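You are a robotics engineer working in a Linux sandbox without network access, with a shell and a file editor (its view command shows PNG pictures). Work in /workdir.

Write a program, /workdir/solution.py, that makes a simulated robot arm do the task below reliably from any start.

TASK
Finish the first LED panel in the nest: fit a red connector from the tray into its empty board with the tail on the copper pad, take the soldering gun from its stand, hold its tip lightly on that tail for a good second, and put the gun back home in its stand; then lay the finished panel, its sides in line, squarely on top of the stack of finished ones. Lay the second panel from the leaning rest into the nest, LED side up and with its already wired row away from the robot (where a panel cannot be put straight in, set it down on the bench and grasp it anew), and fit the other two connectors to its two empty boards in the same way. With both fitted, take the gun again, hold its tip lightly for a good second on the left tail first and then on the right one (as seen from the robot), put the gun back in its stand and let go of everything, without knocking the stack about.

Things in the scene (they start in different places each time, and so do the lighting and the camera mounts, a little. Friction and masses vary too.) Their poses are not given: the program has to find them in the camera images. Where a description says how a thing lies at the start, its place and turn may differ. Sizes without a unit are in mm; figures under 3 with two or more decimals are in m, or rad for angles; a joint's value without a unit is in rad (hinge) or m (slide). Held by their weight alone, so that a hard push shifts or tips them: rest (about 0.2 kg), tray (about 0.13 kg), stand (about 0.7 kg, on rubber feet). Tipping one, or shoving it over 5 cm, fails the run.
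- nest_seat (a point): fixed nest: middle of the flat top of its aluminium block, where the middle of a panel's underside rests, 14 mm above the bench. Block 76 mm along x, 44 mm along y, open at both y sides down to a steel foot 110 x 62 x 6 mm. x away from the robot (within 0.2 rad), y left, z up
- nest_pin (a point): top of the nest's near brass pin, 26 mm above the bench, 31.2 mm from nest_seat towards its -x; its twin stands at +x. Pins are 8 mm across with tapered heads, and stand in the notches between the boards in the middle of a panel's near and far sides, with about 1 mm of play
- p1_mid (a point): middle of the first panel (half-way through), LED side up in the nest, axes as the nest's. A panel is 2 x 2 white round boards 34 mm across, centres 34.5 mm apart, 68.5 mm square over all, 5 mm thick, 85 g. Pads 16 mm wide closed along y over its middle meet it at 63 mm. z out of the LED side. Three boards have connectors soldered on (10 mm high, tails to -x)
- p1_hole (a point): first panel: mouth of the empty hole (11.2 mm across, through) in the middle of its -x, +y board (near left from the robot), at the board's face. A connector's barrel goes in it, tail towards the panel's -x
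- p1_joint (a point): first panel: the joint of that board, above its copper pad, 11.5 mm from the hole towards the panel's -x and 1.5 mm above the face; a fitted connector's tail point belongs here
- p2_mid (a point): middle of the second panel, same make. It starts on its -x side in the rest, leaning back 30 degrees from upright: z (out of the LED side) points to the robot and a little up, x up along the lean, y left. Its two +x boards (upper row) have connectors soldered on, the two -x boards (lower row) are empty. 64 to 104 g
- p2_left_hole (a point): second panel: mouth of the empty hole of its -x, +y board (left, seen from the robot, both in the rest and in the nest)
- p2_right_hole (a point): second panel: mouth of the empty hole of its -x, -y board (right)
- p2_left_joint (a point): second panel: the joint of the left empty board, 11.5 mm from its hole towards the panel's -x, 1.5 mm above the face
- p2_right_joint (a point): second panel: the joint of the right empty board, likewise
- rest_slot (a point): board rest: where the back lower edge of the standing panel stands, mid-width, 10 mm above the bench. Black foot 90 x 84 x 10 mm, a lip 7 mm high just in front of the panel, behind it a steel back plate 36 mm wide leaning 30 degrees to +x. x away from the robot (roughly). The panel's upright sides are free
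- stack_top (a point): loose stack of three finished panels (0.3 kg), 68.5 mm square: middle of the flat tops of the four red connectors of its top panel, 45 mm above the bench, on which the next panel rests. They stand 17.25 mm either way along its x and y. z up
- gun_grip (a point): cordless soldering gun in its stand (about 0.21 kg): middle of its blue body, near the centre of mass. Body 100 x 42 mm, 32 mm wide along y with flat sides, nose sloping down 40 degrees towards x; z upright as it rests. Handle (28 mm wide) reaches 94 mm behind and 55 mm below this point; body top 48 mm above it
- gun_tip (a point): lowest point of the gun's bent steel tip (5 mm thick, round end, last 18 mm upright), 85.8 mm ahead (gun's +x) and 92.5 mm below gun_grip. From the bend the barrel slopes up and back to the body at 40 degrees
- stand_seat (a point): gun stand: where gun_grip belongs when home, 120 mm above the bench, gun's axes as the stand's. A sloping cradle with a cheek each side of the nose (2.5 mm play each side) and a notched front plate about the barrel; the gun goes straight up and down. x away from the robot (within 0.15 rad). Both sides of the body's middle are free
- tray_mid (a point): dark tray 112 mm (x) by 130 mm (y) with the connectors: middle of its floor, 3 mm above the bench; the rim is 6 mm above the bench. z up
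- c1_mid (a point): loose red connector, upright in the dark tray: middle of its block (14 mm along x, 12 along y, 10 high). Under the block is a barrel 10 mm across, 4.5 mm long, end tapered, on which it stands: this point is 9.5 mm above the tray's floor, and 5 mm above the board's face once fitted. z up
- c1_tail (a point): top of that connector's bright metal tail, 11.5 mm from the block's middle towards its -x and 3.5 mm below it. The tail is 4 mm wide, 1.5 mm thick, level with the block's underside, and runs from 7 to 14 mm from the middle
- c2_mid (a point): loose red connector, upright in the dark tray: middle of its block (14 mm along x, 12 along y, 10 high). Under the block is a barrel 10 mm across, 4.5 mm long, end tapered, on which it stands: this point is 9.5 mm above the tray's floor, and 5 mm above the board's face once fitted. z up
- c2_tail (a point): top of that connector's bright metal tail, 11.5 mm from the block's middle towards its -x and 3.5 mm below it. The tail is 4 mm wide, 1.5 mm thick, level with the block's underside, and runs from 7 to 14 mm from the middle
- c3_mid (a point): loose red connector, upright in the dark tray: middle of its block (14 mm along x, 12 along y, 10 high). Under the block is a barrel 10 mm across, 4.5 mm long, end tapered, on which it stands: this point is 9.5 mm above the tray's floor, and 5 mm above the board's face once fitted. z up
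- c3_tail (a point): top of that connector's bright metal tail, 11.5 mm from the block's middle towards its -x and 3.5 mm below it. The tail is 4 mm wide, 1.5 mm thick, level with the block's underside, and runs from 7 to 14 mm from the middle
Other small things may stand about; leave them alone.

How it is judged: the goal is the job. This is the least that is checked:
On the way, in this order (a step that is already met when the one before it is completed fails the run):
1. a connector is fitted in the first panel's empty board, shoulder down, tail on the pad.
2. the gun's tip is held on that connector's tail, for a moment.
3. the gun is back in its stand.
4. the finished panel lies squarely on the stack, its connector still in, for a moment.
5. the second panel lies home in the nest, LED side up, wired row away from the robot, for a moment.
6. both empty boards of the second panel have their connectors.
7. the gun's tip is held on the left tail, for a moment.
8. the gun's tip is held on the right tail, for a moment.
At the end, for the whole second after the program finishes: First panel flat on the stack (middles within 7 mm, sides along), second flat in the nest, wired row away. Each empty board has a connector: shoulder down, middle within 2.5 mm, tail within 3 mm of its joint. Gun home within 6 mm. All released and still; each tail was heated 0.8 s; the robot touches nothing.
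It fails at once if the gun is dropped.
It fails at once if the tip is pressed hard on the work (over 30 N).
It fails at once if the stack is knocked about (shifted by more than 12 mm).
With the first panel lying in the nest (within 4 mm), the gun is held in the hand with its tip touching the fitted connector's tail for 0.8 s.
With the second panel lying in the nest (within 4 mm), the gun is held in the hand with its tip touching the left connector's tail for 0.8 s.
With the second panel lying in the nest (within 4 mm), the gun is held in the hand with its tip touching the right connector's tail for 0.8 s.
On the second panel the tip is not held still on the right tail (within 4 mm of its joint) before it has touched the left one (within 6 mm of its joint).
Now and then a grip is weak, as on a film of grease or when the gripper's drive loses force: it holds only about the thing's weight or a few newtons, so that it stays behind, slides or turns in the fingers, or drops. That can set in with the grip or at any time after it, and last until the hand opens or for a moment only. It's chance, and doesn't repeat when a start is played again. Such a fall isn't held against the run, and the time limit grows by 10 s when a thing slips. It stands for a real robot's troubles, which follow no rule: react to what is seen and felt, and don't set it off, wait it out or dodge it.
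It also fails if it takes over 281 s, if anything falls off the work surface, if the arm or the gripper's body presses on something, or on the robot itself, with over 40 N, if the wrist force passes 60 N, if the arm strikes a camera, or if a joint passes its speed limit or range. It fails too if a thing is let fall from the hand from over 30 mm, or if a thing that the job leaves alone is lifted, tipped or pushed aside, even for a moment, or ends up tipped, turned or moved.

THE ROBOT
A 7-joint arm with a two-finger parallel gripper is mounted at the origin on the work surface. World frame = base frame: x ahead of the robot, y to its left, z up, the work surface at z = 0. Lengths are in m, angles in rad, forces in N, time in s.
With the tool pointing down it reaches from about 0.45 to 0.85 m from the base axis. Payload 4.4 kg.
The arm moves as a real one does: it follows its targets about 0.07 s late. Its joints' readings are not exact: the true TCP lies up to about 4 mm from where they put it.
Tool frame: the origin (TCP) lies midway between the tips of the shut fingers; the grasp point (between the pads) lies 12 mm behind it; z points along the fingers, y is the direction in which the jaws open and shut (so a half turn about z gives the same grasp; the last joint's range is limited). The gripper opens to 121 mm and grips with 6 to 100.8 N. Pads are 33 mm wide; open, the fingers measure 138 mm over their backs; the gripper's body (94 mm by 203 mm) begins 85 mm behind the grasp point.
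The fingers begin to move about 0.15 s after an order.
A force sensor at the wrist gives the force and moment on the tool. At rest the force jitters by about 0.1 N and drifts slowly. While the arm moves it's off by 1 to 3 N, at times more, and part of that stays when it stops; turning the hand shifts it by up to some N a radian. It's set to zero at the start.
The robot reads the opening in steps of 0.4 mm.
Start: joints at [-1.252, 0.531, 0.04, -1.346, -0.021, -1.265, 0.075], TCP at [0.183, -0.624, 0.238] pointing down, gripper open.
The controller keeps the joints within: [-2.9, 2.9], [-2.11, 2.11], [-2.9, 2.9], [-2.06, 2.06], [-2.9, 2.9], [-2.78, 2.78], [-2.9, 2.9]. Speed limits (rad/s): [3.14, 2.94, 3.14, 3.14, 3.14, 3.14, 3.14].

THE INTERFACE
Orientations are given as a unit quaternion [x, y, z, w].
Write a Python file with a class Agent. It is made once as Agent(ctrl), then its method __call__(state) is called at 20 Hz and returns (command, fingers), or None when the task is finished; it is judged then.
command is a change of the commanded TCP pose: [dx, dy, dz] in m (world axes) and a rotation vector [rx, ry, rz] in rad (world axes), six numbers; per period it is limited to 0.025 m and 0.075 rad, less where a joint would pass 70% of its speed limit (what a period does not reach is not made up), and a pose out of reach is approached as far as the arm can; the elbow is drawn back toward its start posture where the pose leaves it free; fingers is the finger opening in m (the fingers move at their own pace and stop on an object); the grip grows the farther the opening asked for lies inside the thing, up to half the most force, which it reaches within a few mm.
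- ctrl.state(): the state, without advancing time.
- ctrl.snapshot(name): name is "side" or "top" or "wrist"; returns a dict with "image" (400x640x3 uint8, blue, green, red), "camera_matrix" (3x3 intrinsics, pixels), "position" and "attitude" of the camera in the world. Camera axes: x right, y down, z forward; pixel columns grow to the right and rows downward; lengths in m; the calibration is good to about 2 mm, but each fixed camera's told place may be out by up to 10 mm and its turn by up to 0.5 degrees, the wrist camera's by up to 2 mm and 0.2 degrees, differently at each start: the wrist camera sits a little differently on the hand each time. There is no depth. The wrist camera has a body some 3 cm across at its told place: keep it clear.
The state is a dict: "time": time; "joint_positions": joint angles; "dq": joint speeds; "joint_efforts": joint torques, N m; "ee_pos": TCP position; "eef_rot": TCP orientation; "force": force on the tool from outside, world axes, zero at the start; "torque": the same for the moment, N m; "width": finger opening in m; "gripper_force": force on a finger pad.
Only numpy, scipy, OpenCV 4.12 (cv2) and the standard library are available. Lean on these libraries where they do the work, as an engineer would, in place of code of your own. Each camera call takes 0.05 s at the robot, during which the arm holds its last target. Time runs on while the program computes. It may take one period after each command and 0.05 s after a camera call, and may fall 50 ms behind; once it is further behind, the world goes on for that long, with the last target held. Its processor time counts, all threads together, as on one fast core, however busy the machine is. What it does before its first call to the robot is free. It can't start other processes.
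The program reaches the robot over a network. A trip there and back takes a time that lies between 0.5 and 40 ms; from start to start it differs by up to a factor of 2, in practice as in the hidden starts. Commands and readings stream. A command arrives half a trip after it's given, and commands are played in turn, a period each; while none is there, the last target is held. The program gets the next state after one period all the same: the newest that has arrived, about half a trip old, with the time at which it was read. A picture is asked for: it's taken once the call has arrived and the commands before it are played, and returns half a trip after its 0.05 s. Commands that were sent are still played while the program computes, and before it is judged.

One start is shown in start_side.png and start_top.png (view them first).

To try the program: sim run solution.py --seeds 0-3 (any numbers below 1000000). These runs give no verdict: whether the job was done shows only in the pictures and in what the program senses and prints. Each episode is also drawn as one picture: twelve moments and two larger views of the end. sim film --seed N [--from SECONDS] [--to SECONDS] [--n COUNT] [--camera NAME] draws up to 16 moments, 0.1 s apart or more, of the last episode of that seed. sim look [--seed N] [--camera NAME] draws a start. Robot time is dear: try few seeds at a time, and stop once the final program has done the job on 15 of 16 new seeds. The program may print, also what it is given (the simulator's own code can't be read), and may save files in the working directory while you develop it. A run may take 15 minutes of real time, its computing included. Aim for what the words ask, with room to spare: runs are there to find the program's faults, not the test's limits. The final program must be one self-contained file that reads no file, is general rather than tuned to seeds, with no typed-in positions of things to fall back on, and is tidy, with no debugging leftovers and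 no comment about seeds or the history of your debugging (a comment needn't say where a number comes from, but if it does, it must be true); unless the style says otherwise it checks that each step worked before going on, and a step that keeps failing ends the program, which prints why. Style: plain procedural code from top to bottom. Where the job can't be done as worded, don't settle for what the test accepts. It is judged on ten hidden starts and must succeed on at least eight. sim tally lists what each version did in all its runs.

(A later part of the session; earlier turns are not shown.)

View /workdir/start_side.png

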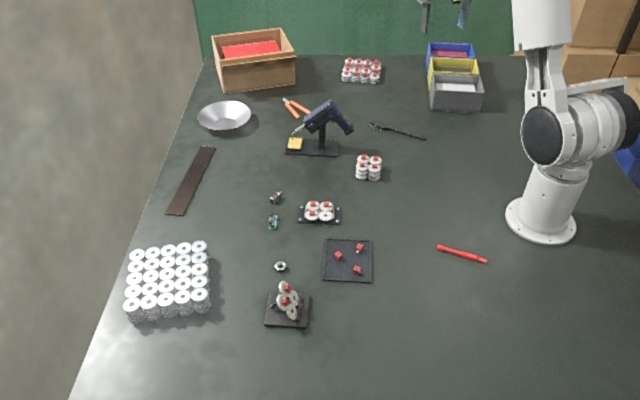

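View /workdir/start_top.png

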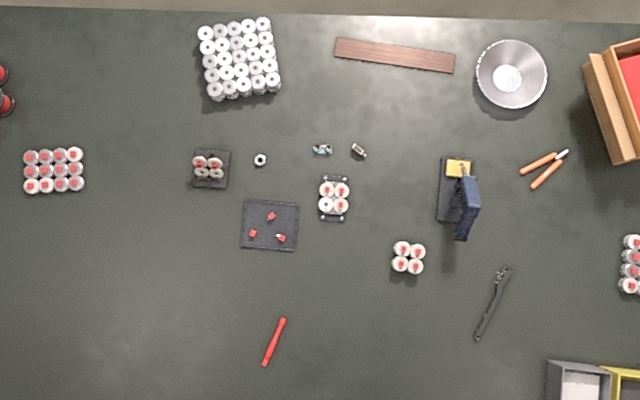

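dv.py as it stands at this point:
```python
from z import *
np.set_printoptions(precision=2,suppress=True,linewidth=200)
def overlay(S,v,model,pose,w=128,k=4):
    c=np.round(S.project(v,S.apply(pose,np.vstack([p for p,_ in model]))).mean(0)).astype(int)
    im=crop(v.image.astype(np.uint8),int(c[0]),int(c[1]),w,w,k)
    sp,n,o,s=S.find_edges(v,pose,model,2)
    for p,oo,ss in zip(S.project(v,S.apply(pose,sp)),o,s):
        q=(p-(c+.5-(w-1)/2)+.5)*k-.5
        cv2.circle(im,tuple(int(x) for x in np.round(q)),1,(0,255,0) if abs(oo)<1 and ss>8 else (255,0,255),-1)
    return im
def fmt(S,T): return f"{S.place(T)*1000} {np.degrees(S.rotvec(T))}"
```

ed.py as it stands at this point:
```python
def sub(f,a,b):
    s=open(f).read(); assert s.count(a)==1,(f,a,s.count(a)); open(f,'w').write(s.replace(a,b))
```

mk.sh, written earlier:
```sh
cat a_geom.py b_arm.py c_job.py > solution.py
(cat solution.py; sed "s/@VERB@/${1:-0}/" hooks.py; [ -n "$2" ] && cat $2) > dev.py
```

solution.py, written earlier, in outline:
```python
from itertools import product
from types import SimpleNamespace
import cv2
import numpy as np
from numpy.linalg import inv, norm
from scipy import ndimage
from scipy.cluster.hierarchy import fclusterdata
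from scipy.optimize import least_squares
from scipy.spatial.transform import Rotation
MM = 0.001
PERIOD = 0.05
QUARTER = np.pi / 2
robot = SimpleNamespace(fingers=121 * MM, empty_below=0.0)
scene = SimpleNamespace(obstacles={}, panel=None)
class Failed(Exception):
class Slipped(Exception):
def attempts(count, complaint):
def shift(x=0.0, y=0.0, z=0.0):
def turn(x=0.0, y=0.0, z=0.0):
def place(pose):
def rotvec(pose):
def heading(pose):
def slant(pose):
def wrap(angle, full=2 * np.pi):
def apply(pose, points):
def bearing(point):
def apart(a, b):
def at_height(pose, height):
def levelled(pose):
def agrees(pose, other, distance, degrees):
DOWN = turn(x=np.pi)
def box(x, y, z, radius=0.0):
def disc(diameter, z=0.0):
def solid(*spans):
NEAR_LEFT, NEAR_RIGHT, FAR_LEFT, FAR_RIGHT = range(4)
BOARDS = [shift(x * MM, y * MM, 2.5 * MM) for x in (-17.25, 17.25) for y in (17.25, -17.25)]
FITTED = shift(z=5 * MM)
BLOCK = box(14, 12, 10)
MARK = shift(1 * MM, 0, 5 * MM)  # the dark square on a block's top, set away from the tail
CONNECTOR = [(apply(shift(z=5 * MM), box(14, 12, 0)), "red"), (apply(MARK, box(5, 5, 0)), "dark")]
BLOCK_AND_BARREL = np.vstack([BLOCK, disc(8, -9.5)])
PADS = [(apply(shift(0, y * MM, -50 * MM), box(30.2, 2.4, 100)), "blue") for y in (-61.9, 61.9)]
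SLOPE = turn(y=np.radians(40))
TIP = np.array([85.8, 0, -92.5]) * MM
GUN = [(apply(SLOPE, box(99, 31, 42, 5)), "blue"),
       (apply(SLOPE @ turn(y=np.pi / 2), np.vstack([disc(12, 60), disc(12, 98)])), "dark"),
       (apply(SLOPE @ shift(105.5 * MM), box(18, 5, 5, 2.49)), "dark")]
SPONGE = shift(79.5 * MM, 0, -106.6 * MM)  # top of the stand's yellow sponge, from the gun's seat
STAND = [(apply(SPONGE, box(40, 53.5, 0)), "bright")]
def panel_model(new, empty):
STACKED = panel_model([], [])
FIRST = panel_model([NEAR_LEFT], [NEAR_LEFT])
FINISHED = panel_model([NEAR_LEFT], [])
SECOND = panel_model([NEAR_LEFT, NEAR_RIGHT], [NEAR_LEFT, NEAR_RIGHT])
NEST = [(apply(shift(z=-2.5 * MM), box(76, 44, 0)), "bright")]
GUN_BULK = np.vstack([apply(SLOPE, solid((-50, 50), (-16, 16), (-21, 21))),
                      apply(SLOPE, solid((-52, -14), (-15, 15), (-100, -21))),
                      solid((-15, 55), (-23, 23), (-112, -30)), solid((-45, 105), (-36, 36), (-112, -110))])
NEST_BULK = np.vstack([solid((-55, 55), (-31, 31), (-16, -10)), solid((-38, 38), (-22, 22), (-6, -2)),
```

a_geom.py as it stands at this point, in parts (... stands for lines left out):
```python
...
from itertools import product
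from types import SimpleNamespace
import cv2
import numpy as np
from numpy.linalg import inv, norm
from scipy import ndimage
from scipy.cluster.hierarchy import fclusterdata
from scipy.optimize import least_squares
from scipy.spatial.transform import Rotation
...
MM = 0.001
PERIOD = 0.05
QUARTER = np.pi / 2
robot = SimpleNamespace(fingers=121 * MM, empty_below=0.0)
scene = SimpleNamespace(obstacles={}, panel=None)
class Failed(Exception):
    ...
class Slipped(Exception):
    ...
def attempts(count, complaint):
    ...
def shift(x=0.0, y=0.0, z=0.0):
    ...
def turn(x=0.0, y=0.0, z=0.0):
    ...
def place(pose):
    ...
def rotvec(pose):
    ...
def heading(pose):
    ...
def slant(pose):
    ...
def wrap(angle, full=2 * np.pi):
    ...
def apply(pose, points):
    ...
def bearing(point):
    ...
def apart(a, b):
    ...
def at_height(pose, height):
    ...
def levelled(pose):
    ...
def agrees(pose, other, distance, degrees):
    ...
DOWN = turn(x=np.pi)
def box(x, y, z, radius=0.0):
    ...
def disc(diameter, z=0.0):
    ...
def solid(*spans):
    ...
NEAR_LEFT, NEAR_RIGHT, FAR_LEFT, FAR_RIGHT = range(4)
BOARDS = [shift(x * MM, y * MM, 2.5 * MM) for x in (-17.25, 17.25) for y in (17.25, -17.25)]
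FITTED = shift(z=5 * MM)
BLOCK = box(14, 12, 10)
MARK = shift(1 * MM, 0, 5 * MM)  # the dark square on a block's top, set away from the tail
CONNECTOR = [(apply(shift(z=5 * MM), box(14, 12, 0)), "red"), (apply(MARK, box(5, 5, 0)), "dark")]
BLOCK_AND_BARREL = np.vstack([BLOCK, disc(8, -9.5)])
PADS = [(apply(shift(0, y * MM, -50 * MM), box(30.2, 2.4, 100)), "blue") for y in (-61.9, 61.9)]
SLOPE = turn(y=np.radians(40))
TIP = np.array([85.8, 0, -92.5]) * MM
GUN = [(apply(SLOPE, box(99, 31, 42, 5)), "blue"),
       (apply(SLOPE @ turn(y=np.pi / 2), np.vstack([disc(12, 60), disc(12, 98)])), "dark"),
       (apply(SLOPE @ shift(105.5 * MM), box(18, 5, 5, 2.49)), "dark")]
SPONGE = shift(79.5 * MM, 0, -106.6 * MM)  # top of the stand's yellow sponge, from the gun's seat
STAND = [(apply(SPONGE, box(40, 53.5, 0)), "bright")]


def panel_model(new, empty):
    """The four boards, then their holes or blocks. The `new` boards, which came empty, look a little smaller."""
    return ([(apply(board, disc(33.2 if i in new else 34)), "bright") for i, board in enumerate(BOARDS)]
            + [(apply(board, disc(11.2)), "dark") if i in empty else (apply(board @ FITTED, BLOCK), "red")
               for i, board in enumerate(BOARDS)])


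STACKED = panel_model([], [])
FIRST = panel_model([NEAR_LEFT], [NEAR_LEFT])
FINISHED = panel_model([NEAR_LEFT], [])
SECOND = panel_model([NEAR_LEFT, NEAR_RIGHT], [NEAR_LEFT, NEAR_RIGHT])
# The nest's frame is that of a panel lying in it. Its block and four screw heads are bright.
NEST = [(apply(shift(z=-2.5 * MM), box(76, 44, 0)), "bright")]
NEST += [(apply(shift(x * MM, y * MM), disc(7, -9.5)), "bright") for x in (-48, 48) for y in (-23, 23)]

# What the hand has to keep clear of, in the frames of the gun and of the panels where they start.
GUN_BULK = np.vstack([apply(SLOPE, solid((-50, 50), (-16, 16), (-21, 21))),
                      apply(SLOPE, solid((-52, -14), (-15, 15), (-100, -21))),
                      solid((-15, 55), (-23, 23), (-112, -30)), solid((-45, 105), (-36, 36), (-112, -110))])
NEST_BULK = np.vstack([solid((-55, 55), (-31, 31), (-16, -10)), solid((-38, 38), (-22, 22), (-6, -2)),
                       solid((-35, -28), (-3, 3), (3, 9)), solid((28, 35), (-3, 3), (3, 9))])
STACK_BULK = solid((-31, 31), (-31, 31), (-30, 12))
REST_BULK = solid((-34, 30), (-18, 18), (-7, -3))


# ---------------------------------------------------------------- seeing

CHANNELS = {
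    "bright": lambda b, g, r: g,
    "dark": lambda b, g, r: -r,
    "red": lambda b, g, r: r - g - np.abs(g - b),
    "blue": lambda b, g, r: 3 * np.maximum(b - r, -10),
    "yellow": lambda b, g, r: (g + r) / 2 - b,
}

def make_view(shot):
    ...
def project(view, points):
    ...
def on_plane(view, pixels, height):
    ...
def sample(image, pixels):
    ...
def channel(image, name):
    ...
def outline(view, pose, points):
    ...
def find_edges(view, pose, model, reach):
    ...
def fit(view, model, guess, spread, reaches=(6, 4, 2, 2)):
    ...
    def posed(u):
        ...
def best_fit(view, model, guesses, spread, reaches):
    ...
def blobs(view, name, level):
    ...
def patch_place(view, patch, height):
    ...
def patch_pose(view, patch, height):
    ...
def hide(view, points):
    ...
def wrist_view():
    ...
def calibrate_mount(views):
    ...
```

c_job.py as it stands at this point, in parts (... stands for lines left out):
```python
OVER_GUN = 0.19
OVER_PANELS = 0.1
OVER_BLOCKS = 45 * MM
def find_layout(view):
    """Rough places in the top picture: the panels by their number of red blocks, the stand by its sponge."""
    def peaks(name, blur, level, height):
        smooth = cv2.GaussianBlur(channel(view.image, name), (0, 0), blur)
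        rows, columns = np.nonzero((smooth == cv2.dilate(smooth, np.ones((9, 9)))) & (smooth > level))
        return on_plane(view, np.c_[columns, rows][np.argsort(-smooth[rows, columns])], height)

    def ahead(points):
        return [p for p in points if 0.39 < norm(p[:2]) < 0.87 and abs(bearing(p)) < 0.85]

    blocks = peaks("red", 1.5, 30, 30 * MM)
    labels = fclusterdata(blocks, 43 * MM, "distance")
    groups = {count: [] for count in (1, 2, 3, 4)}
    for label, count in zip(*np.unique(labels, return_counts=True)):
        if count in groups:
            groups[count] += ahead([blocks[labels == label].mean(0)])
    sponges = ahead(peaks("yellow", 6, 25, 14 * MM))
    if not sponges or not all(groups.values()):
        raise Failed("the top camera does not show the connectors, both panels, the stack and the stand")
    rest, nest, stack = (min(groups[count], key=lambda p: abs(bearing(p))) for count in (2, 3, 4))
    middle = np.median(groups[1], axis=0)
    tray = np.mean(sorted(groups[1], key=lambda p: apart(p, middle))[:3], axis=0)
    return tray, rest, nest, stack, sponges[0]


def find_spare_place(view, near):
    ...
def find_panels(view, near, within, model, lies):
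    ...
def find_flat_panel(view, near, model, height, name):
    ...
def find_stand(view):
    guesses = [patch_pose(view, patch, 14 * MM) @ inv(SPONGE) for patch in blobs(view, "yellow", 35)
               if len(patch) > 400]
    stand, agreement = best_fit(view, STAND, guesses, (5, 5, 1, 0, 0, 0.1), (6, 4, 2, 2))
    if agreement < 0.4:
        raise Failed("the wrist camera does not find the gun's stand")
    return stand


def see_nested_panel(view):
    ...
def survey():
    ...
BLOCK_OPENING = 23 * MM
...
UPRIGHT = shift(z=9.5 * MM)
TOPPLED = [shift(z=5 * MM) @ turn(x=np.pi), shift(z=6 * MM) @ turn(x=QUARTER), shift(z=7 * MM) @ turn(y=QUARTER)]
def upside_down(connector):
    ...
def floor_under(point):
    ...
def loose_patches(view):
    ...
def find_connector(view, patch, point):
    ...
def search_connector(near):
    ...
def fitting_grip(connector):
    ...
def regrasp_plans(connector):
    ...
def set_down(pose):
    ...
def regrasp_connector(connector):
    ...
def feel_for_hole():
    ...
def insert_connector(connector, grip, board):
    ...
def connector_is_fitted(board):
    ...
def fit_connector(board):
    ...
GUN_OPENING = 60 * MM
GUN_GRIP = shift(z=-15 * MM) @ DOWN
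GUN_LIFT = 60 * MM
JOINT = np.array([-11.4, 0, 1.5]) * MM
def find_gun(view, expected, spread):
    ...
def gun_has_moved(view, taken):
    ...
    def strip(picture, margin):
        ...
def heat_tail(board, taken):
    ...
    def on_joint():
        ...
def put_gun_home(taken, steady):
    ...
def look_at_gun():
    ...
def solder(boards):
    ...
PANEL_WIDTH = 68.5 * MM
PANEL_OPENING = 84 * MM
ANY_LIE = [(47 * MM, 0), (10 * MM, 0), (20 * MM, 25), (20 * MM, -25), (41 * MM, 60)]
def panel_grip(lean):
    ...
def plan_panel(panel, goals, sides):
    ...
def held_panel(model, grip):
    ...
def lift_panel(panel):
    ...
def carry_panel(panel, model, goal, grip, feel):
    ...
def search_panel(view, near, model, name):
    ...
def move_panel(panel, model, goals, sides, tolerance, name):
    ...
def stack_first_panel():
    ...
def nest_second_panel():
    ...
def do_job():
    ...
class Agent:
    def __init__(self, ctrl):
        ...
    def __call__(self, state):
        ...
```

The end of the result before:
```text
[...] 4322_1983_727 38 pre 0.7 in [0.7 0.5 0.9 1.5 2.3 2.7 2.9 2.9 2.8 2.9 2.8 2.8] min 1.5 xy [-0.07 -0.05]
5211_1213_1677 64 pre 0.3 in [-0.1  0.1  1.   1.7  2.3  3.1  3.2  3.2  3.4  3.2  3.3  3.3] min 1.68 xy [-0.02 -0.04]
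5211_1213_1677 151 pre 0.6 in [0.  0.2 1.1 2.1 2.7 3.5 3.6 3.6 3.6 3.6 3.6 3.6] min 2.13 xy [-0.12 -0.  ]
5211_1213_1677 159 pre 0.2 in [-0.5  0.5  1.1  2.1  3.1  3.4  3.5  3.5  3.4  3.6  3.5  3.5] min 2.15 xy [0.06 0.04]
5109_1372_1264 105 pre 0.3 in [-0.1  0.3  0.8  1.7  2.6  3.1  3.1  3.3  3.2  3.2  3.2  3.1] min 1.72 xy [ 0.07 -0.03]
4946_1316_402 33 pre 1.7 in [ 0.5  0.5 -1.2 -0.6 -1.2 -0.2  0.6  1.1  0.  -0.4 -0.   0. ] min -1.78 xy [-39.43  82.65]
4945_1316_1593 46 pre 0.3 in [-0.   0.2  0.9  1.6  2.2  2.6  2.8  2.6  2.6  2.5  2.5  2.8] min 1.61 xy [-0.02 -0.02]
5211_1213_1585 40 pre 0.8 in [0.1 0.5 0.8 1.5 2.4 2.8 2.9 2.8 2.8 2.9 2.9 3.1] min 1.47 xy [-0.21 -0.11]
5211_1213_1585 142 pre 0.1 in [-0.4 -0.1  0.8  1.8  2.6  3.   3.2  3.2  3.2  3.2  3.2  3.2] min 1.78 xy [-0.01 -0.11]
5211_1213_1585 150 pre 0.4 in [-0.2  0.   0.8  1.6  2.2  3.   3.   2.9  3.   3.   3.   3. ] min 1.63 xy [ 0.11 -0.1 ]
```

```bash
cd /workdir && cat > x_cut.py <<'E'
_press = press
def press(*a):
    r = yield from _press(*a)
    print("   press", a, round(r, 2), felt()); return r
def stack_first_panel():
    raise Failed("cut short for the test")
    yield
E
sh mk.sh 1 x_cut.py; sim run dev.py --seeds 206,207 | sed 's/ q=\[.*//'
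```

```text
seed 206: ran (51.69 s, 0.18 s of it while the program computed)
  peaks (forces smoothed over 0.04 s; joint_speed as a share of its limit): {'wrist_N': 5.67, 'joint_speed': 0.48}
  printed:
    9.4 calibrate_mount:315 q=0.61 d=[ 1.37  0.55 -0.47] [0. 0. 0.]
    18.4 grasp w=11.3 F=46.9
    25.1 lower seat:498 dz=-0.2 f=[-0.76  0.27  4.76]
       press (2, 0.3) 4.76 [-1.06  0.26  5.26]
    27.1 connector_is_fitted:841 q=0.94 d=[-0.06  0.44  0.  ] [0.   0.   0.06]
    30.2 look_at_gun:937 q=0.52 d=[-2.68 -0.69 -0.35] [ 0.   -0.08  0.36]
    32.6 grasp w=31.8 F=50.4
    32.6 solder:955 q=0.60 d=[-2.61  0.16 -0.05] [-0.    0.15  0.15]
       match 1.00 0
       match 0.97 0
    40.2 lower heat_tail:906 dz=1.6 f=[-0.51  0.15  1.54]
       press (2.5, 1.5) 1.54 [ 0.06 -0.16  2.53]
       match 0.94 0
       match 0.99 0
    48.5 lower put_gun_home:928 dz=2.4 f=[-3.12  0.32  3.36]
    50.3 look_at_gun:937 q=0.51 d=[-2.45 -0.27 -0.32] [ 0.   -0.53  0.34]
    Stopped: cut short for the test.
    d/log_4218_1643_503.pkl
seed 207: ran (49.17 s, 0.15 s of it while the program computed)
  peaks (forces smoothed over 0.04 s; joint_speed as a share of its limit): {'wrist_N': 10.43, 'joint_speed': 0.47}
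  printed:
    15.3 grasp w=11.3 F=41.9
    21.6 lower seat:498 dz=-1.9 f=[0.19 0.25 4.12]
       press (2, 0.3) 4.12 [-0.1  -0.2   7.95]
    23.7 connector_is_fitted:841 q=0.98 d=[-0.49  0.23  0.  ] [0.   0.   0.07]
    29.1 grasp w=31.8 F=50.4
    29.1 solder:955 q=0.58 d=[-0.38  0.14 -0.06] [-0.    0.16  0.05]
       match 1.00 0
       match 1.00 0
    37.2 lower heat_tail:906 dz=0.2 f=[-0.59 -0.22  1.2 ]
       press (2.5, 1.5) 1.2 [-0.78 -0.04  2.96]
       match 0.98 0
       match 1.00 0
    46.2 lower put_gun_home:928 dz=0.1 f=[-1.52  0.94  6.4 ]
    Stopped: cut short for the test.
    d/log_4705_1660_478.pkl
seed 206 drawn, picture: /workdir/pics/film_57_206.png
seed 207 drawn, picture: /workdir/pics/film_57_207.png
2 run
```

```bash
cd /workdir && cat > g206.py <<'E'
from dv import *
import solution as S
rows=[]
for f in ('d/log_4218_1643_503.pkl','d/log_4705_1660_478.pkl'):
    L=pickle.load(open(f,'rb')); V={round(v.t,2):v for v in L['views']}
    ims=[]
    for t,w,model,g,T,q in L['fits']:
        if t<0: continue
        if len(model)==1 and len(model[0][0])==8 or w.startswith(('look_at_gun','solder')):
            print(t,w,round(q,2),fmt(S,T))
            if 20<t<35: ims.append(overlay(S,V[round(t,2)],model,T,128,3) if not w.startswith('solder') else overlay(S,V[round(t,2)],model[1:],T,128,3))
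    v=[v for v in L['views'] if v.who.startswith('heat_tail')][-1]
    c=S.project(v,S.apply(L['scene'].panel@S.BOARDS[0],S.JOINT))
    ims.append(crop(v.image,int(c[0]),int(c[1]),64,64,6))
    rows.append(np.hstack(ims))
cv2.imwrite('m.png',np.vstack(rows))
E
python3 g206.py
```

View /workdir/m.png

```text
4.4583 best_fit:268 0.69 [ 636.53 -213.39  120.66] [ 0.    0.   -2.55]
4.4583 best_fit:268 0.29 [ 601.81 -547.39  120.71] [ 0.    0.   42.28]
4.4583 best_fit:268 0.38 [ 596.16 -568.53  120.28] [ 0.    0.   45.05]
30.1667 best_fit:268 0.83 [ 639.01 -212.46  121.23] [ 0.    0.   -3.12]
Traceback (most recent call last):
  File "/workdir/g206.py", line 11, in <module>
    if 20<t<35: ims.append(overlay(S,V[round(t,2)],model,T,128,3) if not w.startswith('solder') else overlay(S,V[round(t,2)],model[1:],T,128,3))
                           ~~~~~~~^^^^^^^^^^^^^^^^^^^^^^^^^^^^^^^
  File "/workdir/dv.py", line 6, in overlay
    sp,n,o,s=S.find_edges(v,pose,model,2)
             ~~~~~~~~~~~~^^^^^^^^^^^^^^^^
  File "/workdir/solution.py", line 232, in find_edges
    slope = -2 * ndimage.gaussian_filter1d(profile, 1.4, order=1, mode="nearest")
            ~~~^~~~~~~~~~~~~~~~~~~~~~~~~~~~~~~~~~~~~~~~~~~~~~~~~~~~~~~~~~~~~~~~~~
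OverflowError: Python integer -2 out of bounds for uint8
```

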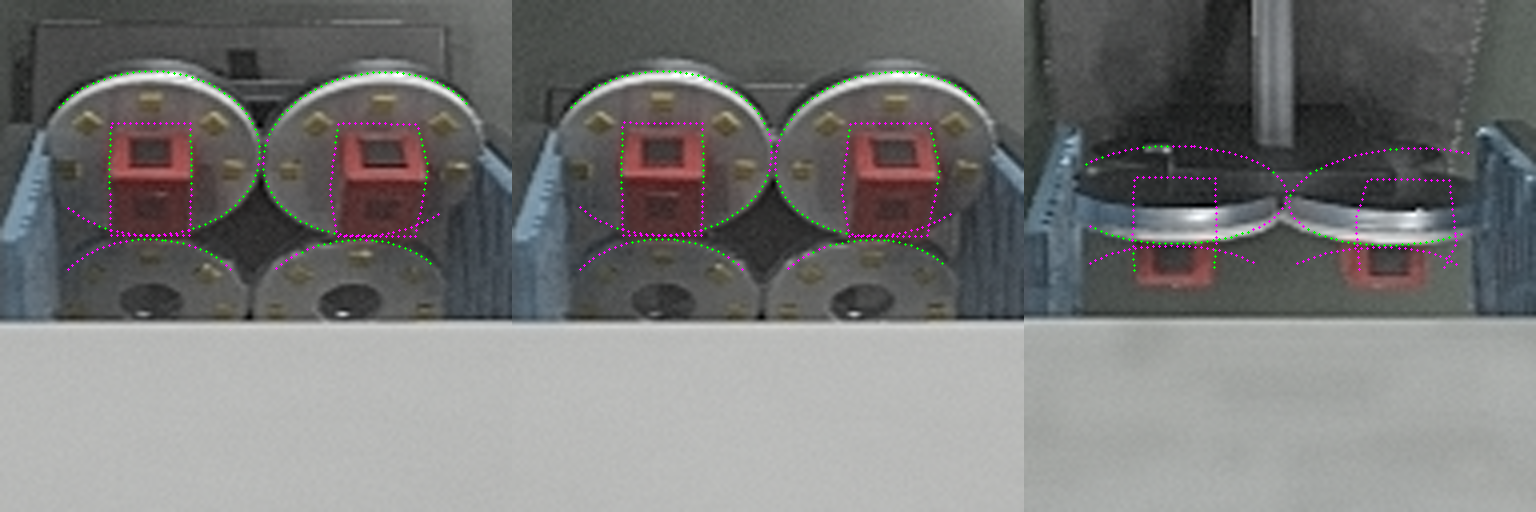

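```bash
cd /workdir && sed -i "s/^    ims=\[\]/    ims=[]\n    for v in L['views']: v.image=v.image.astype(np.float32)/; s/crop(v.image,/crop(v.image.astype(np.uint8),/" g206.py && python3 g206.py
```

View /workdir/m.png

```text
4.4583 best_fit:268 0.69 [ 636.53 -213.39  120.66] [ 0.    0.   -2.55]
4.4583 best_fit:268 0.29 [ 601.81 -547.39  120.71] [ 0.    0.   42.28]
4.4583 best_fit:268 0.38 [ 596.16 -568.53  120.28] [ 0.    0.   45.05]
30.1667 best_fit:268 0.83 [ 639.01 -212.46  121.23] [ 0.    0.   -3.12]
30.1667 best_fit:268 0.32 [ 598.72 -544.75  120.67] [ 0.    0.   42.76]
30.1667 best_fit:268 0.1 [ 588.34 -576.6   120.55] [ 0.    0.   44.93]
30.1667 look_at_gun:937 0.52 [ 636.3  -212.99  120.88] [-0.   -0.08 -2.76]
32.6333 solder:955 0.6 [ 636.34 -212.54  121.26] [ 0.01  0.13 -2.99]
50.3333 best_fit:268 0.8 [ 638.53 -211.98  120.82] [ 0.    0.   -3.45]
50.3333 best_fit:268 0.33 [ 599.09 -545.16  120.67] [ 0.    0.   43.78]
50.3333 best_fit:268 0.09 [ 591.68 -574.17  120.44] [ 0.   0.  46.7]
50.3333 look_at_gun:937 0.51 [ 636.07 -212.1   120.5 ] [-0.02 -0.53 -3.11]
3.8583 best_fit:268 0.14 [ 587.58 -548.15  120.65] [ 0.    0.   25.24]
3.8583 best_fit:268 0.7 [ 577.13 -308.52  120.9 ] [0.   0.   0.32]
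3.8583 best_fit:268 0.15 [ 583.77 -580.66  120.61] [ 0.    0.   34.55]
26.9333 best_fit:268 0.13 [ 588.81 -547.22  120.69] [ 0.   0.  28.4]
26.9333 best_fit:268 0.78 [ 576.8  -308.63  121.05] [0.   0.   0.39]
26.9333 best_fit:268 0.16 [ 583.85 -578.07  120.58] [ 0.    0.   38.99]
26.9333 look_at_gun:937 0.73 [ 576.49 -308.93  120.55] [-0.    0.02  0.53]
29.1417 solder:955 0.58 [ 576.52 -308.51  121.16] [-0.01  0.13  0.43]
47.8 best_fit:268 0.11 [ 589.14 -547.01  120.67] [ 0.    0.   29.44]
47.8 best_fit:268 0.75 [ 577.11 -308.34  120.94] [0.   0.   0.27]
47.8 best_fit:268 0.16 [ 584.27 -578.02  120.57] [ 0.    0.   38.89]
47.8 look_at_gun:937 0.74 [ 576.44 -308.66  120.37] [ 0.   -0.08  0.58]
```

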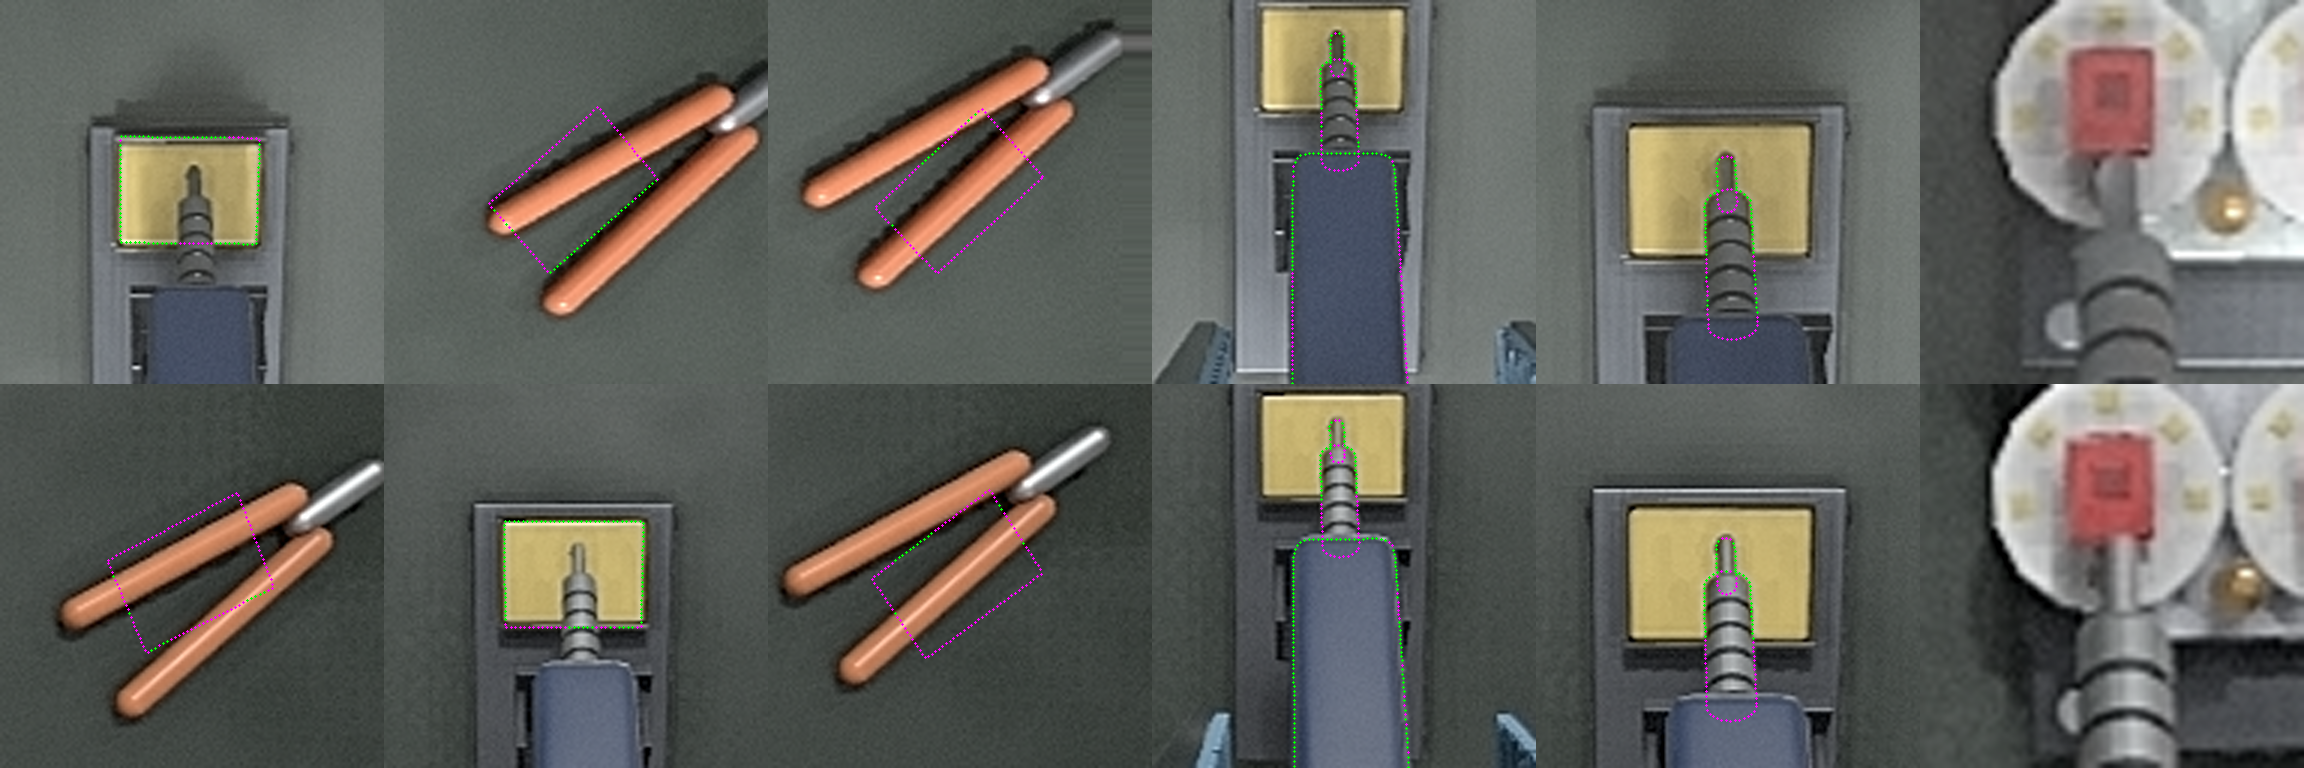

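```bash
cd /workdir && cat > sp.py <<'E'
from dv import *
import solution as S, glob, os
S.CHANNELS['y2']=lambda b,g,r: g+r-1.5*b
S.CHANNELS['y3']=lambda b,g,r: np.minimum(g,3*((g+r)/2-b)+60)
seen=set(); R=[]
for f in sorted(glob.glob('d/log_*.pkl'),key=os.path.getmtime)[::-1]:
    key=tuple(round(int(x)/20) for x in f.split('_')[1:3])
    if key in seen: continue
    try: L=pickle.load(open(f,'rb'))
    except Exception: continue
    seen.add(key); V={round(v.t,2):v for v in L['views']}
    G=[(t,T) for t,w,m,g,T,q in L['fits'] if w.startswith('look_at_gun') and t>0 and q>.45 and S.agrees(T,g,.0035,3)][:3]
    if not G: continue
    v0=L['views'][0]
    for v,T in [(v0,G[0][1])]+[(V[round(t,2)],T) for t,T in G]:
        v.image=v.image.astype(np.float32); row=[]
        for ch in ('bright','yellow','y2','y3'):
            S.STAND=[(S.STAND[0][0],ch)]
            gs=[S.patch_pose(v,p,.014)@S.inv(S.SPONGE) for p in S.blobs(v,'yellow',35) if len(p)>400]
            fs=sorted([S.fit(v,S.STAND,g,(5,5,1,0,0,.1),(6,4,2,2)) for g in gs],key=lambda x:-x[1])
            d=S.inv(fs[0][0])@T
            row.append([*S.place(d)*1000,np.degrees(S.heading(d)),fs[0][1],fs[1][1] if len(fs)>1 else 0])
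        R.append(row)
R=np.array(R); print(len(seen),R.shape)
for i in range(4): print('med',np.median(R[:,i],0),'sd',R[:,i].std(0),'min',R[:,i].min(0),'max',R[:,i].max(0))
E
python3 sp.py
```

```text
21 (52, 4, 6)
med [-0.28 -0.03 -0.5  -0.12  0.75  0.16] sd [0.57 0.49 0.18 0.3  0.03 0.13] min [-2.68 -0.87 -0.75 -0.79  0.68  0.05] max [0.22 1.04 0.22 0.44 0.83 0.5 ]
med [-0.63  0.23 -0.39 -0.36  0.73  0.  ] sd [0.41 0.93 0.32 0.49 0.11 0.04] min [-1.7  -1.41 -1.06 -1.56  0.52  0.  ] max [0.12 2.15 0.23 0.8  0.92 0.3 ]
med [-0.32  0.04 -0.54 -0.14  0.75  0.36] sd [0.47 0.54 0.2  0.32 0.02 0.14] min [-2.36 -0.86 -0.9  -0.86  0.68  0.  ] max [0.19 1.21 0.14 0.51 0.79 0.47]
med [-0.32  0.02 -0.46 -0.12  0.72  0.15] sd [0.55 0.49 0.19 0.3  0.02 0.15] min [-2.39 -0.9  -0.81 -0.81  0.68  0.03] max [0.24 1.11 0.2  0.44 0.77 0.44]
```

```bash
cd /workdir && python3 - <<'E'
s=open('sp.py').read()
s=s.replace("for ch in ('bright','yellow','y2','y3'):","for ch,ch2 in (('bright',0),('yellow','bright'),('y2',0),('y4',0),('y5',0)):")
s=s.replace("            d=S.inv","            if ch2: fs[0]=(S.fit(v,[(S.STAND[0][0],ch2)],fs[0][0],(2,2,1,0,0,.05),(1,1))[0],fs[0][1])\n            d=S.inv")
s=s.replace("seen=set();","S.CHANNELS['y4']=lambda b,g,r: g+r-2*b\nS.CHANNELS['y5']=lambda b,g,r: 2*(g+r)-3.5*b\nseen=set();").replace("range(4): print","range(5): print")
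s+="\nprint(R[np.argsort(R[:,0,0])[:6],:,0])"
open('sp2.py','w').write(s)
E
python3 sp2.py
cat > z1.py <<'E'
from dv import *
import solution as S
L=pickle.load(open('d/log_4218_1643_503.pkl','rb')); v=[v for v in L['views'] if abs(v.t-30.17)<.02][0]
c=S.project(v,S.place(L['scene'].stand@S.SPONGE)).astype(int)
print(v.image[c[1]-24:c[1]-10,c[0]-14:c[0]-8].mean(1).T); print(v.image[c[1]+12:c[1]+26,c[0]-14:c[0]-8].mean(1).T)
cv2.imwrite('m.png',crop(v.image,int(c[0]),int(c[1]),80,80,10))
E
python3 z1.py
```

View /workdir/m.png

```text
21 (52, 5, 6)
med [-0.28 -0.03 -0.5  -0.12  0.75  0.16] sd [0.57 0.49 0.18 0.3  0.03 0.13] min [-2.68 -0.87 -0.75 -0.79  0.68  0.05] max [0.22 1.04 0.22 0.44 0.83 0.5 ]
med [-0.18  0.2  -0.59 -0.24  0.73  0.  ] sd [0.4  0.65 0.26 0.36 0.11 0.04] min [-1.31 -1.02 -0.99 -1.08  0.52  0.  ] max [0.45 1.8  0.07 0.54 0.92 0.3 ]
med [-0.32  0.04 -0.54 -0.14  0.75  0.36] sd [0.47 0.54 0.2  0.32 0.02 0.14] min [-2.36 -0.86 -0.9  -0.86  0.68  0.  ] max [0.19 1.21 0.14 0.51 0.79 0.47]
med [-0.64  0.08 -0.49 -0.25  0.76  0.37] sd [0.39 0.92 0.34 0.49 0.11 0.18] min [-1.64 -1.14 -1.19 -1.51  0.56  0.  ] max [0.05 2.2  0.12 0.68 0.95 0.44]
med [-0.33  0.11 -0.56 -0.18  0.76  0.4 ] sd [0.39 0.55 0.23 0.33 0.03 0.05] min [-1.43 -0.82 -1.01 -0.92  0.71  0.1 ] max [0.18 1.41 0.11 0.47 0.85 0.49]
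[[-2.68  0.45 -2.36 -0.3   0.18]
 [-2.45  0.05 -0.36 -0.69 -0.43]
 [-1.37 -1.31 -1.4  -1.56 -1.43]
 [-1.3  -1.21 -1.31 -1.41 -1.33]
 [-1.25 -1.18 -1.28 -1.64 -1.34]
 [-1.23 -1.14 -1.22 -1.28 -1.23]]
[[ 64.    63.33  72.    57.67  39.17  34.67  73.67 161.    87.33  91.33 124.33 108.33 109.67 112.  ]
 [ 68.17  67.    75.    60.17  41.83  38.    79.67 173.67 109.67 125.5  170.   161.33 167.33 171.5 ]
 [ 65.83  65.    73.33  59.    41.    37.17  80.5  176.67 116.   135.83 183.67 177.83 184.83 189.67]]
[[ 97.17  97.33  94.83  89.    97.17 142.    79.67  55.5   95.67  75.17  77.    78.5   93.17  91.17]
 [150.83 150.5  146.67 138.83 142.67 179.83 107.67  72.83 104.17  78.    76.83  76.83  91.17  88.5 ]
 [167.33 167.   162.83 154.33 156.67 192.   116.33  78.   106.17  77.5   75.    74.33  87.83  85.33]]
```

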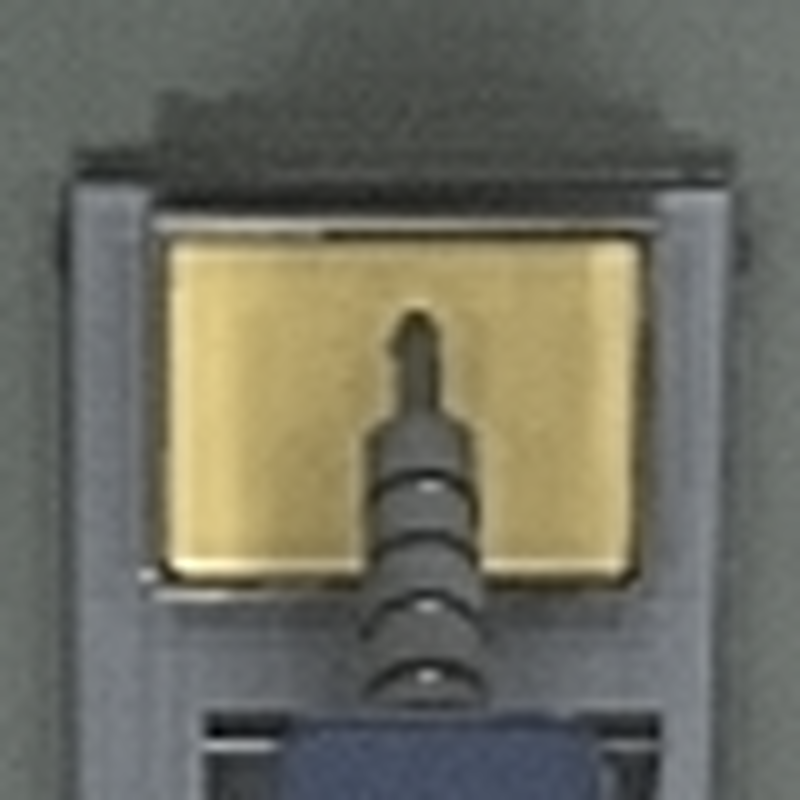

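```bash
cd /workdir && python3 - <<'E'
from ed import sub
sub('a_geom.py','''    "yellow": lambda b, g, r: (g + r) / 2 - b,
''','''    "yellow": lambda b, g, r: (g + r) / 2 - b,
    "bright yellow": lambda b, g, r: 2 * (g + r) - 3.5 * b,
''')
sub('a_geom.py','box(40, 53.5, 0)), "bright")]','box(40, 53.5, 0)), "bright yellow")]')
sub('c_job.py','''               if len(patch) > 400]''','''               if len(patch) > 400 and apart(patch_place(view, patch, 14 * MM), place(view.camera)) < 70 * MM]''')
E
sh mk.sh 1; ls; ls d | grep -v log_ | head -50; cat ks.py
```

```text
a_geom.py
b_arm.py
c.py
c_job.py
d
dev.py
dev2.py
dv.py
ed.py
f1.txt
g206.py
gl.py
hm.py
hooks.py
kin.py
ks.py
lk.py
lv.py
m.png
m2.png
mk.sh
out.txt
out2.txt
p0.py
p1.py
p2.py
p2_tail.py
pics
show.sh
solution.py
sp.py
sp2.py
start_side.png
start_top.png
t1.py
t10.py
t11.py
t2.py
t3.py
t4.py
t5.py
t6.py
t7.py
t8.py
t9.py
tops
tr.py
x_cut.py
x_inj.py
x_lie.py
x_probe.py
z.py
z1.py
p0.pkl
p1.pkl
p2_54627.pkl
p2_55430.pkl
p2_57016.pkl
sp_54627.npy
sp_55430.npy
sp_57016.npy
w0.png
w12.png
w32.png
w63.png
# offline kinematic check of the planners
from dv import *
import solution as S,glob,sys,collections
from solution import *
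S.wrist_view=lambda:None
SG=(1,1,1,-1,1,-1,1); LIM=np.array([2.9,2.11,2.9,2.06,2.9,2.78,2.9]); Q0=np.array([-1.252,.531,.04,-1.346,-.021,-1.265,.075])
OFF=np.array([[0,.0413,.287],[0,.0413,.2605],[0,-.0352,.2605],[0,-.0352,.2],[0,-.0252,.2],[0,-.0252,.1879],[0,0,.1879]])
def fk(q):
    R=np.eye(3);p=np.zeros(3);A=[];P=[]
    for i in range(7):
        ax=np.array([0,1.,0] if i%2 else [0,0,1.])*SG[i]; A.append(R@ax);P.append(p); R=R@cv2.Rodrigues(ax*q[i])[0]; p=p+R@OFF[i]
    T=np.eye(4);T[:3,:3]=R@np.diag([-1,-1,1.]);T[:3,3]=p;A=np.array(A)
    return T,np.vstack([np.cross(A,p-np.array(P)).T,A.T])
class Arm:
    def __init__(s): s.q=Q0.copy(); s.T=fk(s.q)[0]; s.t=0; s.wq=0; s.pub(); robot.target=s.T; s.worst=0
    def pub(s): robot.state=dict(ee_pos=place(s.T),eef_rot=Rotation.from_matrix(s.T[:3,:3]).as_quat(),width=robot.fingers,gripper_force=0,force=np.zeros(3))
    def run(s,g):
        for c,w in g:
            G=shift(*place(s.T)+c[:3])@turn(*c[3:])@shift(*-place(s.T))@s.T; q=s.q.copy()
            for it in range(3):
                T,J=fk(q); e=np.r_[place(G)-place(T),cv2.Rodrigues((G@inv(T))[:3,:3])[0].ravel()]
                Ji=J.T@inv(J@J.T+1e-5*np.eye(6)); n=np.zeros(7); n[2]=Q0[2]-q[2]
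                q=np.clip(q+Ji@e+(it==0)*.06*(n-Ji@J@n),-LIM,LIM)
            s.q=s.q+(q-s.q)*min(1,.11/max(1e-9,np.abs(q-s.q).max())); s.T=fk(s.q)[0]; s.t+=.05; s.pub()
            e=norm(place(s.T)-place(robot.target))
            if e>s.worst+.001: s.wq=s.q.round(1)
            s.worst=max(s.worst,e)
def load(f):
    L=pickle.load(open(f,'rb')); scene.__dict__.update(L['scene'].__dict__)
    if scene.spare.shape==(3,): scene.spare=shift(*scene.spare[:2],scene.bench)@turn(z=bearing(scene.spare))
    return L
if __name__=='__main__':
  rng=np.random.default_rng(0)
  for f in ['d/log_5109_1372_301.pkl','d/log_4113_1980_1896.pkl','d/log_4185_1936_2323.pkl','d/log_5211_1213_1780.pkl','d/log_4176_1989_1857.pkl']:
    load(f); res=[]
    for i in range(12):
        a=Arm(); robot.fingers=BLOCK_OPENING; a.run(look_at(place(scene.nest),.19)); a.worst=0; tr=''
        p=scene.tray+rng.uniform(-.1,.7)*(place(scene.nest)-scene.tray)+rng.normal(0,.01,3)
        c=shift(p[0],p[1],floor_under(p))@turn(z=rng.uniform(0,6.3))@([UPRIGHT]+TOPPLED)[i%4]
        try:
            for n in range(6):
                a.run(look_at(place(c),OVER_BLOCKS))
                g=fitting_grip(c)
                if g is not None: a.run(travel(c@g,.045)); break
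                pl=next(regrasp_plans(c),None)
                if pl is None: raise Failed(f'noplan{n}')
                a.run(travel(pl[0],.045));a.run(travel(pl[1],.045,.8)); c=pl[1]@inv(pl[0])@c; tr+=str(c[2,:3].round().astype(int))
                c=at_height(c,scene.bench+(.0095 if slant(c)<.1 else .0065))
            res.append(f'{i%4}:{n}({a.worst*1000:.0f})'+(tr if n>3 else '')+(str(a.wq) if a.worst>.012 else ''))
        except Failed as e: res.append(f'{i%4}:{e} {a.q}')
    print(f,res)
    res=[]
    for i in range(12):
        a=Arm(); robot.fingers=PANEL_OPENING; a.run(look_at(place(scene.nest),.19)); a.worst=0
        first=i%2
        scene.stack=at_height(scene.stack,.0325);scene.obstacles['stack']=apply(scene.stack,STACK_BULK)
        src=place(scene.stack) if first else scene.rest-(.05,0,0)
        p=src+rng.uniform(.4,.6)*(place(scene.nest)-src)
        P=shift(p[0],p[1],scene.bench+.0025)@turn(z=rng.normal(0,.5))
        goals=sorted([scene.stack@shift(z=.015)@turn(z=k*QUARTER) for k in range(4)],key=lambda g:abs(heading(g))) if first else [scene.nest]
        try:
            for n in range(3):
                a.run(look_at(p,.1)); goal,grip=plan_panel(P,goals,(0,2,1,3) if first else (0,))
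                a.run(travel(P@grip@shift(-.012,0,-.05)));a.run(move(P@grip));a.run(travel(goal@grip,.06,.8));P=goal
                if any(goal is g for g in goals): break
            res.append(f'p{2-first}:{n} lean{np.degrees(slant(grip@DOWN)):.0f}({a.worst*1000:.0f})')
        except Failed as e: res.append(f'p{2-first}:{e}')
    print(res)
```

```bash
cd /workdir && ls tops | head -50 | tr '\n' ' '; cat > tp.py <<'E'
import cv2,glob,numpy as np
for f in sorted(glob.glob('tops/*')):
    im=cv2.imread(f).astype(np.float32); b,g,r=np.moveaxis(im,-1,0); s=cv2.GaussianBlur((g+r)/2-b,(0,0),6)
    R,C=np.nonzero((s==cv2.dilate(s,np.ones((9,9))))&(s>25)); o=np.argsort(-s[R,C])
    print(f[5:],im.shape[:2],[(int(C[i]),int(R[i]),int(s[R[i],C[i]])) for i in o if R[i]<300 and C[i]<620][:3])
E
python3 tp.py | head -45
cat > k206.py <<'E'
from ks import *
L=load('d/log_4218_1643_503.pkl')
v=[v for v in L['views'] if v.who.startswith('look_at')][3]; v.image=v.image.astype(np.float32)
scene.wired=[1,2,3]
for patch,point in loose_patches(v):
    c=find_connector(v,patch,point); robot.fingers=BLOCK_OPENING
    for n in range(4):
        print(fmt(S,c), fitting_grip(c) is not None, np.degrees(twist(c)))
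        if fitting_grip(c) is not None: break
        pl=next(regrasp_plans(c)); c=pl[1]@inv(pl[0])@c; print('  ',pl[2], np.degrees(slant(pl[0]@DOWN)))
E
python3 k206.py
```

```text
0.png 1.png 10.png 11.png 12.png 13.png 14.png 15.png 16.png 17.png 18.png 19.png 2.png 20.png 21.png 22.png 23.png 24.png 25.png 26.png 27.png 28.png 29.png 3.png 30.png 31.png 32.png 33.png 34.png 35.png 4.png 5.png 6.png 7.png 8.png 9.png 0.png (400, 640) [(450, 177, 66), (602, 98, 61), (617, 136, 61)]
1.png (400, 640) [(451, 156, 64), (590, 75, 61), (597, 92, 60)]
10.png (400, 640) [(409, 168, 60), (544, 162, 46), (591, 76, 45)]
11.png (400, 640) [(460, 151, 56), (555, 164, 51), (0, 152, 39)]
12.png (400, 640) [(443, 169, 58), (546, 165, 35), (0, 87, 34)]
13.png (400, 640) [(432, 165, 57), (611, 113, 49), (550, 159, 45)]
14.png (400, 640) [(452, 157, 57), (546, 159, 40), (0, 74, 29)]
15.png (400, 640) [(436, 172, 44), (555, 163, 40), (0, 135, 30)]
16.png (400, 640) [(443, 153, 57), (558, 164, 43), (2, 158, 30)]
17.png (400, 640) [(448, 160, 61), (613, 94, 48), (560, 165, 46)]
18.png (400, 640) [(456, 156, 51), (558, 161, 51), (3, 131, 33)]
19.png (400, 640) [(444, 159, 57), (545, 166, 42), (0, 94, 31)]
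2.png (400, 640) [(449, 169, 60), (609, 146, 49), (603, 129, 49)]
20.png (400, 640) [(443, 157, 46), (540, 160, 44), (0, 114, 33)]
21.png (400, 640) [(427, 157, 58), (540, 165, 48)]
22.png (400, 640) [(449, 152, 59), (561, 160, 48), (606, 73, 44)]
23.png (400, 640) [(420, 152, 51), (547, 163, 42), (436, 62, 35)]
24.png (400, 640) [(462, 159, 60), (619, 121, 56), (611, 99, 56)]
25.png (400, 640) [(451, 154, 54), (547, 150, 37), (431, 57, 28)]
26.png (400, 640) [(414, 152, 59), (550, 167, 47), (21, 112, 26)]
27.png (400, 640) [(435, 140, 55), (554, 160, 42), (364, 50, 28)]
28.png (400, 640) [(448, 176, 59), (557, 172, 40), (446, 73, 27)]
29.png (400, 640) [(456, 147, 58), (563, 158, 48), (611, 76, 47)]
3.png (400, 640) [(437, 156, 58), (561, 161, 47), (610, 81, 44)]
30.png (400, 640) [(431, 158, 62), (551, 161, 39), (0, 105, 33)]
31.png (400, 640) [(445, 163, 54), (540, 175, 49), (0, 89, 37)]
32.png (400, 640) [(450, 150, 60), (594, 64, 53), (609, 101, 53)]
33.png (400, 640) [(465, 147, 62), (562, 160, 49)]
34.png (400, 640) [(461, 171, 54), (547, 170, 38), (440, 71, 26)]
35.png (400, 640) [(557, 161, 48), (430, 153, 48), (0, 98, 30)]
4.png (400, 640) [(451, 163, 53), (555, 172, 50), (2, 147, 35)]
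5.png (400, 640) [(439, 157, 56), (597, 96, 55), (608, 124, 55)]
6.png (400, 640) [(466, 165, 53), (549, 169, 50), (11, 122, 27)]
7.png (400, 640) [(467, 169, 59), (562, 169, 46)]
8.png (400, 640) [(457, 163, 54), (544, 171, 49), (0, 78, 33)]
9.png (400, 640) [(441, 161, 65), (587, 74, 57), (606, 121, 57)]
[452.18 173.5   10.62] [ -0.    -0.   -95.14] True -119.5655116546912
[410.03 124.07  10.62] [  0.     0.   -65.02] False -85.2974707595686
   0.014 11.999999999999988
[408.87 337.44   7.62] [ 0.   -0.   39.53] True -3.4377467707849423
[396.3  198.47  10.62] [  0.     0.   -80.95] False -110.99120802148475
   0.014 11.999999999999988
[408.87 337.44   7.62] [ 0.    0.   39.53] True -3.437746770784917
```

```bash
cd /workdir && python3 - <<'E'
from ed import sub
sub('a_geom.py','"yellow": lambda b, g, r: (g + r) / 2 - b,','"yellow": lambda b, g, r: (g + r) / 2 - b - np.abs(r - g),')
sub('c_job.py','peaks("yellow", 6, 25,','peaks("yellow", 6, 15,')
sub('c_job.py','blobs(view, "yellow", 35)','blobs(view, "yellow", 22)')
E
sh mk.sh 1
cat > tp.py <<'E'
import cv2,glob,numpy as np, solution as S
out=[]
for f in sorted(glob.glob('tops/*')):
    im=cv2.imread(f).astype(np.float32); s=cv2.GaussianBlur(S.channel(im,'yellow'),(0,0),6)
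    R,C=np.nonzero((s==cv2.dilate(s,np.ones((9,9))))); o=np.argsort(-s[R,C])
    p=[(C[i],R[i],s[R[i],C[i]]) for i in o if R[i]<300 and C[i]<580]
    out.append([*p[0],next(q[2] for q in p if np.hypot(q[0]-p[0][0],q[1]-p[0][1])>25)])
out=np.array(out); print(out.min(0),out.max(0))
E
python3 tp.py
cat > sp3.py <<'E'
from dv import *
import solution as S, glob, os
seen=set(); R=[]
for f in sorted(glob.glob('d/log_*.pkl'),key=os.path.getmtime)[::-1]:
    key=tuple(round(int(x)/20) for x in f.split('_')[1:3])
    if key in seen: continue
    L=pickle.load(open(f,'rb'))
    seen.add(key); V={round(v.t,2):v for v in L['views']}
    G=[(t,T) for t,w,m,g,T,q in L['fits'] if w.startswith('look_at_gun') and t>0 and q>.45 and S.agrees(T,g,.0035,3)][:3]
    if not G: continue
    for v,T in [(L['views'][0],G[0][1])]+[(V[round(t,2)],T) for t,T in G]:
        v.image=v.image.astype(np.float32); st=S.find_stand(v); d=S.inv(st)@T
        p=max(S.blobs(v,'yellow',22),key=len)
        R.append([*S.place(d)*1000,np.degrees(S.heading(d)),len(p),np.median(S.channel(v.image,'yellow')[p[:,1],p[:,0]]),S.apart(S.patch_place(v,p,.014),S.place(v.camera))*1000])
R=np.array(R); print(R.shape); print(R.min(0)); print(np.median(R,0)); print(R.max(0))
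E
python3 sp3.py; cat lk.py; cat t9.py | head -30
```

```text
[409.         140.          28.92820168   6.7859993 ] [467.         177.          49.05350876  14.97395897]
(52, 7)
[  -1.43   -0.82   -1.01   -0.92 1365.     44.      2.03]
[  -0.34    0.12   -0.56   -0.18 1468.5    54.25   22.77]
[   0.18    1.6     0.11    0.47 1542.     63.     30.15]
from dv import *
import re
ims=[]
for f in re.findall(r'd/log\S+',open('out.txt').read()):
    L=pickle.load(open(f,'rb'))
    for v in L['views'][5:]:
        im=crop(v.image,317,135,64,64,4); cv2.putText(im,f'{f[6:10]} {v.t:.1f}',(3,14),0,.45,(0,255,255),1); ims.append(im)
cv2.imwrite('m.png',grid(ims,5))
from dv import *
import solution as S,glob
from solution import *
def pm(wired,empty,parts): return ([(apply(b,disc(34)),'bright') for b in BOARDS]+[(apply(BOARDS[i]@FITTED,p),n) for i in wired for p,n in parts]+[(apply(BOARDS[i],disc(11.2)),'dark') for i in empty])
def pm2(wired,empty,parts): 
    m=pm(wired,empty,parts)
    for i in (0,1) if empty else (0,): m[i]=(apply(BOARDS[i],disc(33.2)),'bright')
    return m
for f in sorted(glob.glob('d/log_*')):
    L=pickle.load(open(f,'rb')); V={v.t:v for v in L['views']}
    for t,w,m,g,T,q in L['fits']:
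        if w.startswith('move_panel') and q>.9 and T[2,3]>.01:
            v=V[t]; v.image=v.image.astype(np.float32); we=((2,3),(0,1)) if m[-1][1]=='dark' else (range(4),())
            o=[]
            for mm in (pm(*we,[(BLOCK,'red')]),pm(*we,CONNECTOR),pm(*we,[(BLOCK,'red'),CONNECTOR[1]]),pm2(*we,[(BLOCK,'red')]),pm2(*we,CONNECTOR)):
                T,q=fit(v,mm,g,(5,5,5,.1,.1,.1)); o.append(f"{np.degrees(rotvec(inv(g)@T))[:2].round(1)} {q:.2f}")
            print(len(we[0]),o)
```

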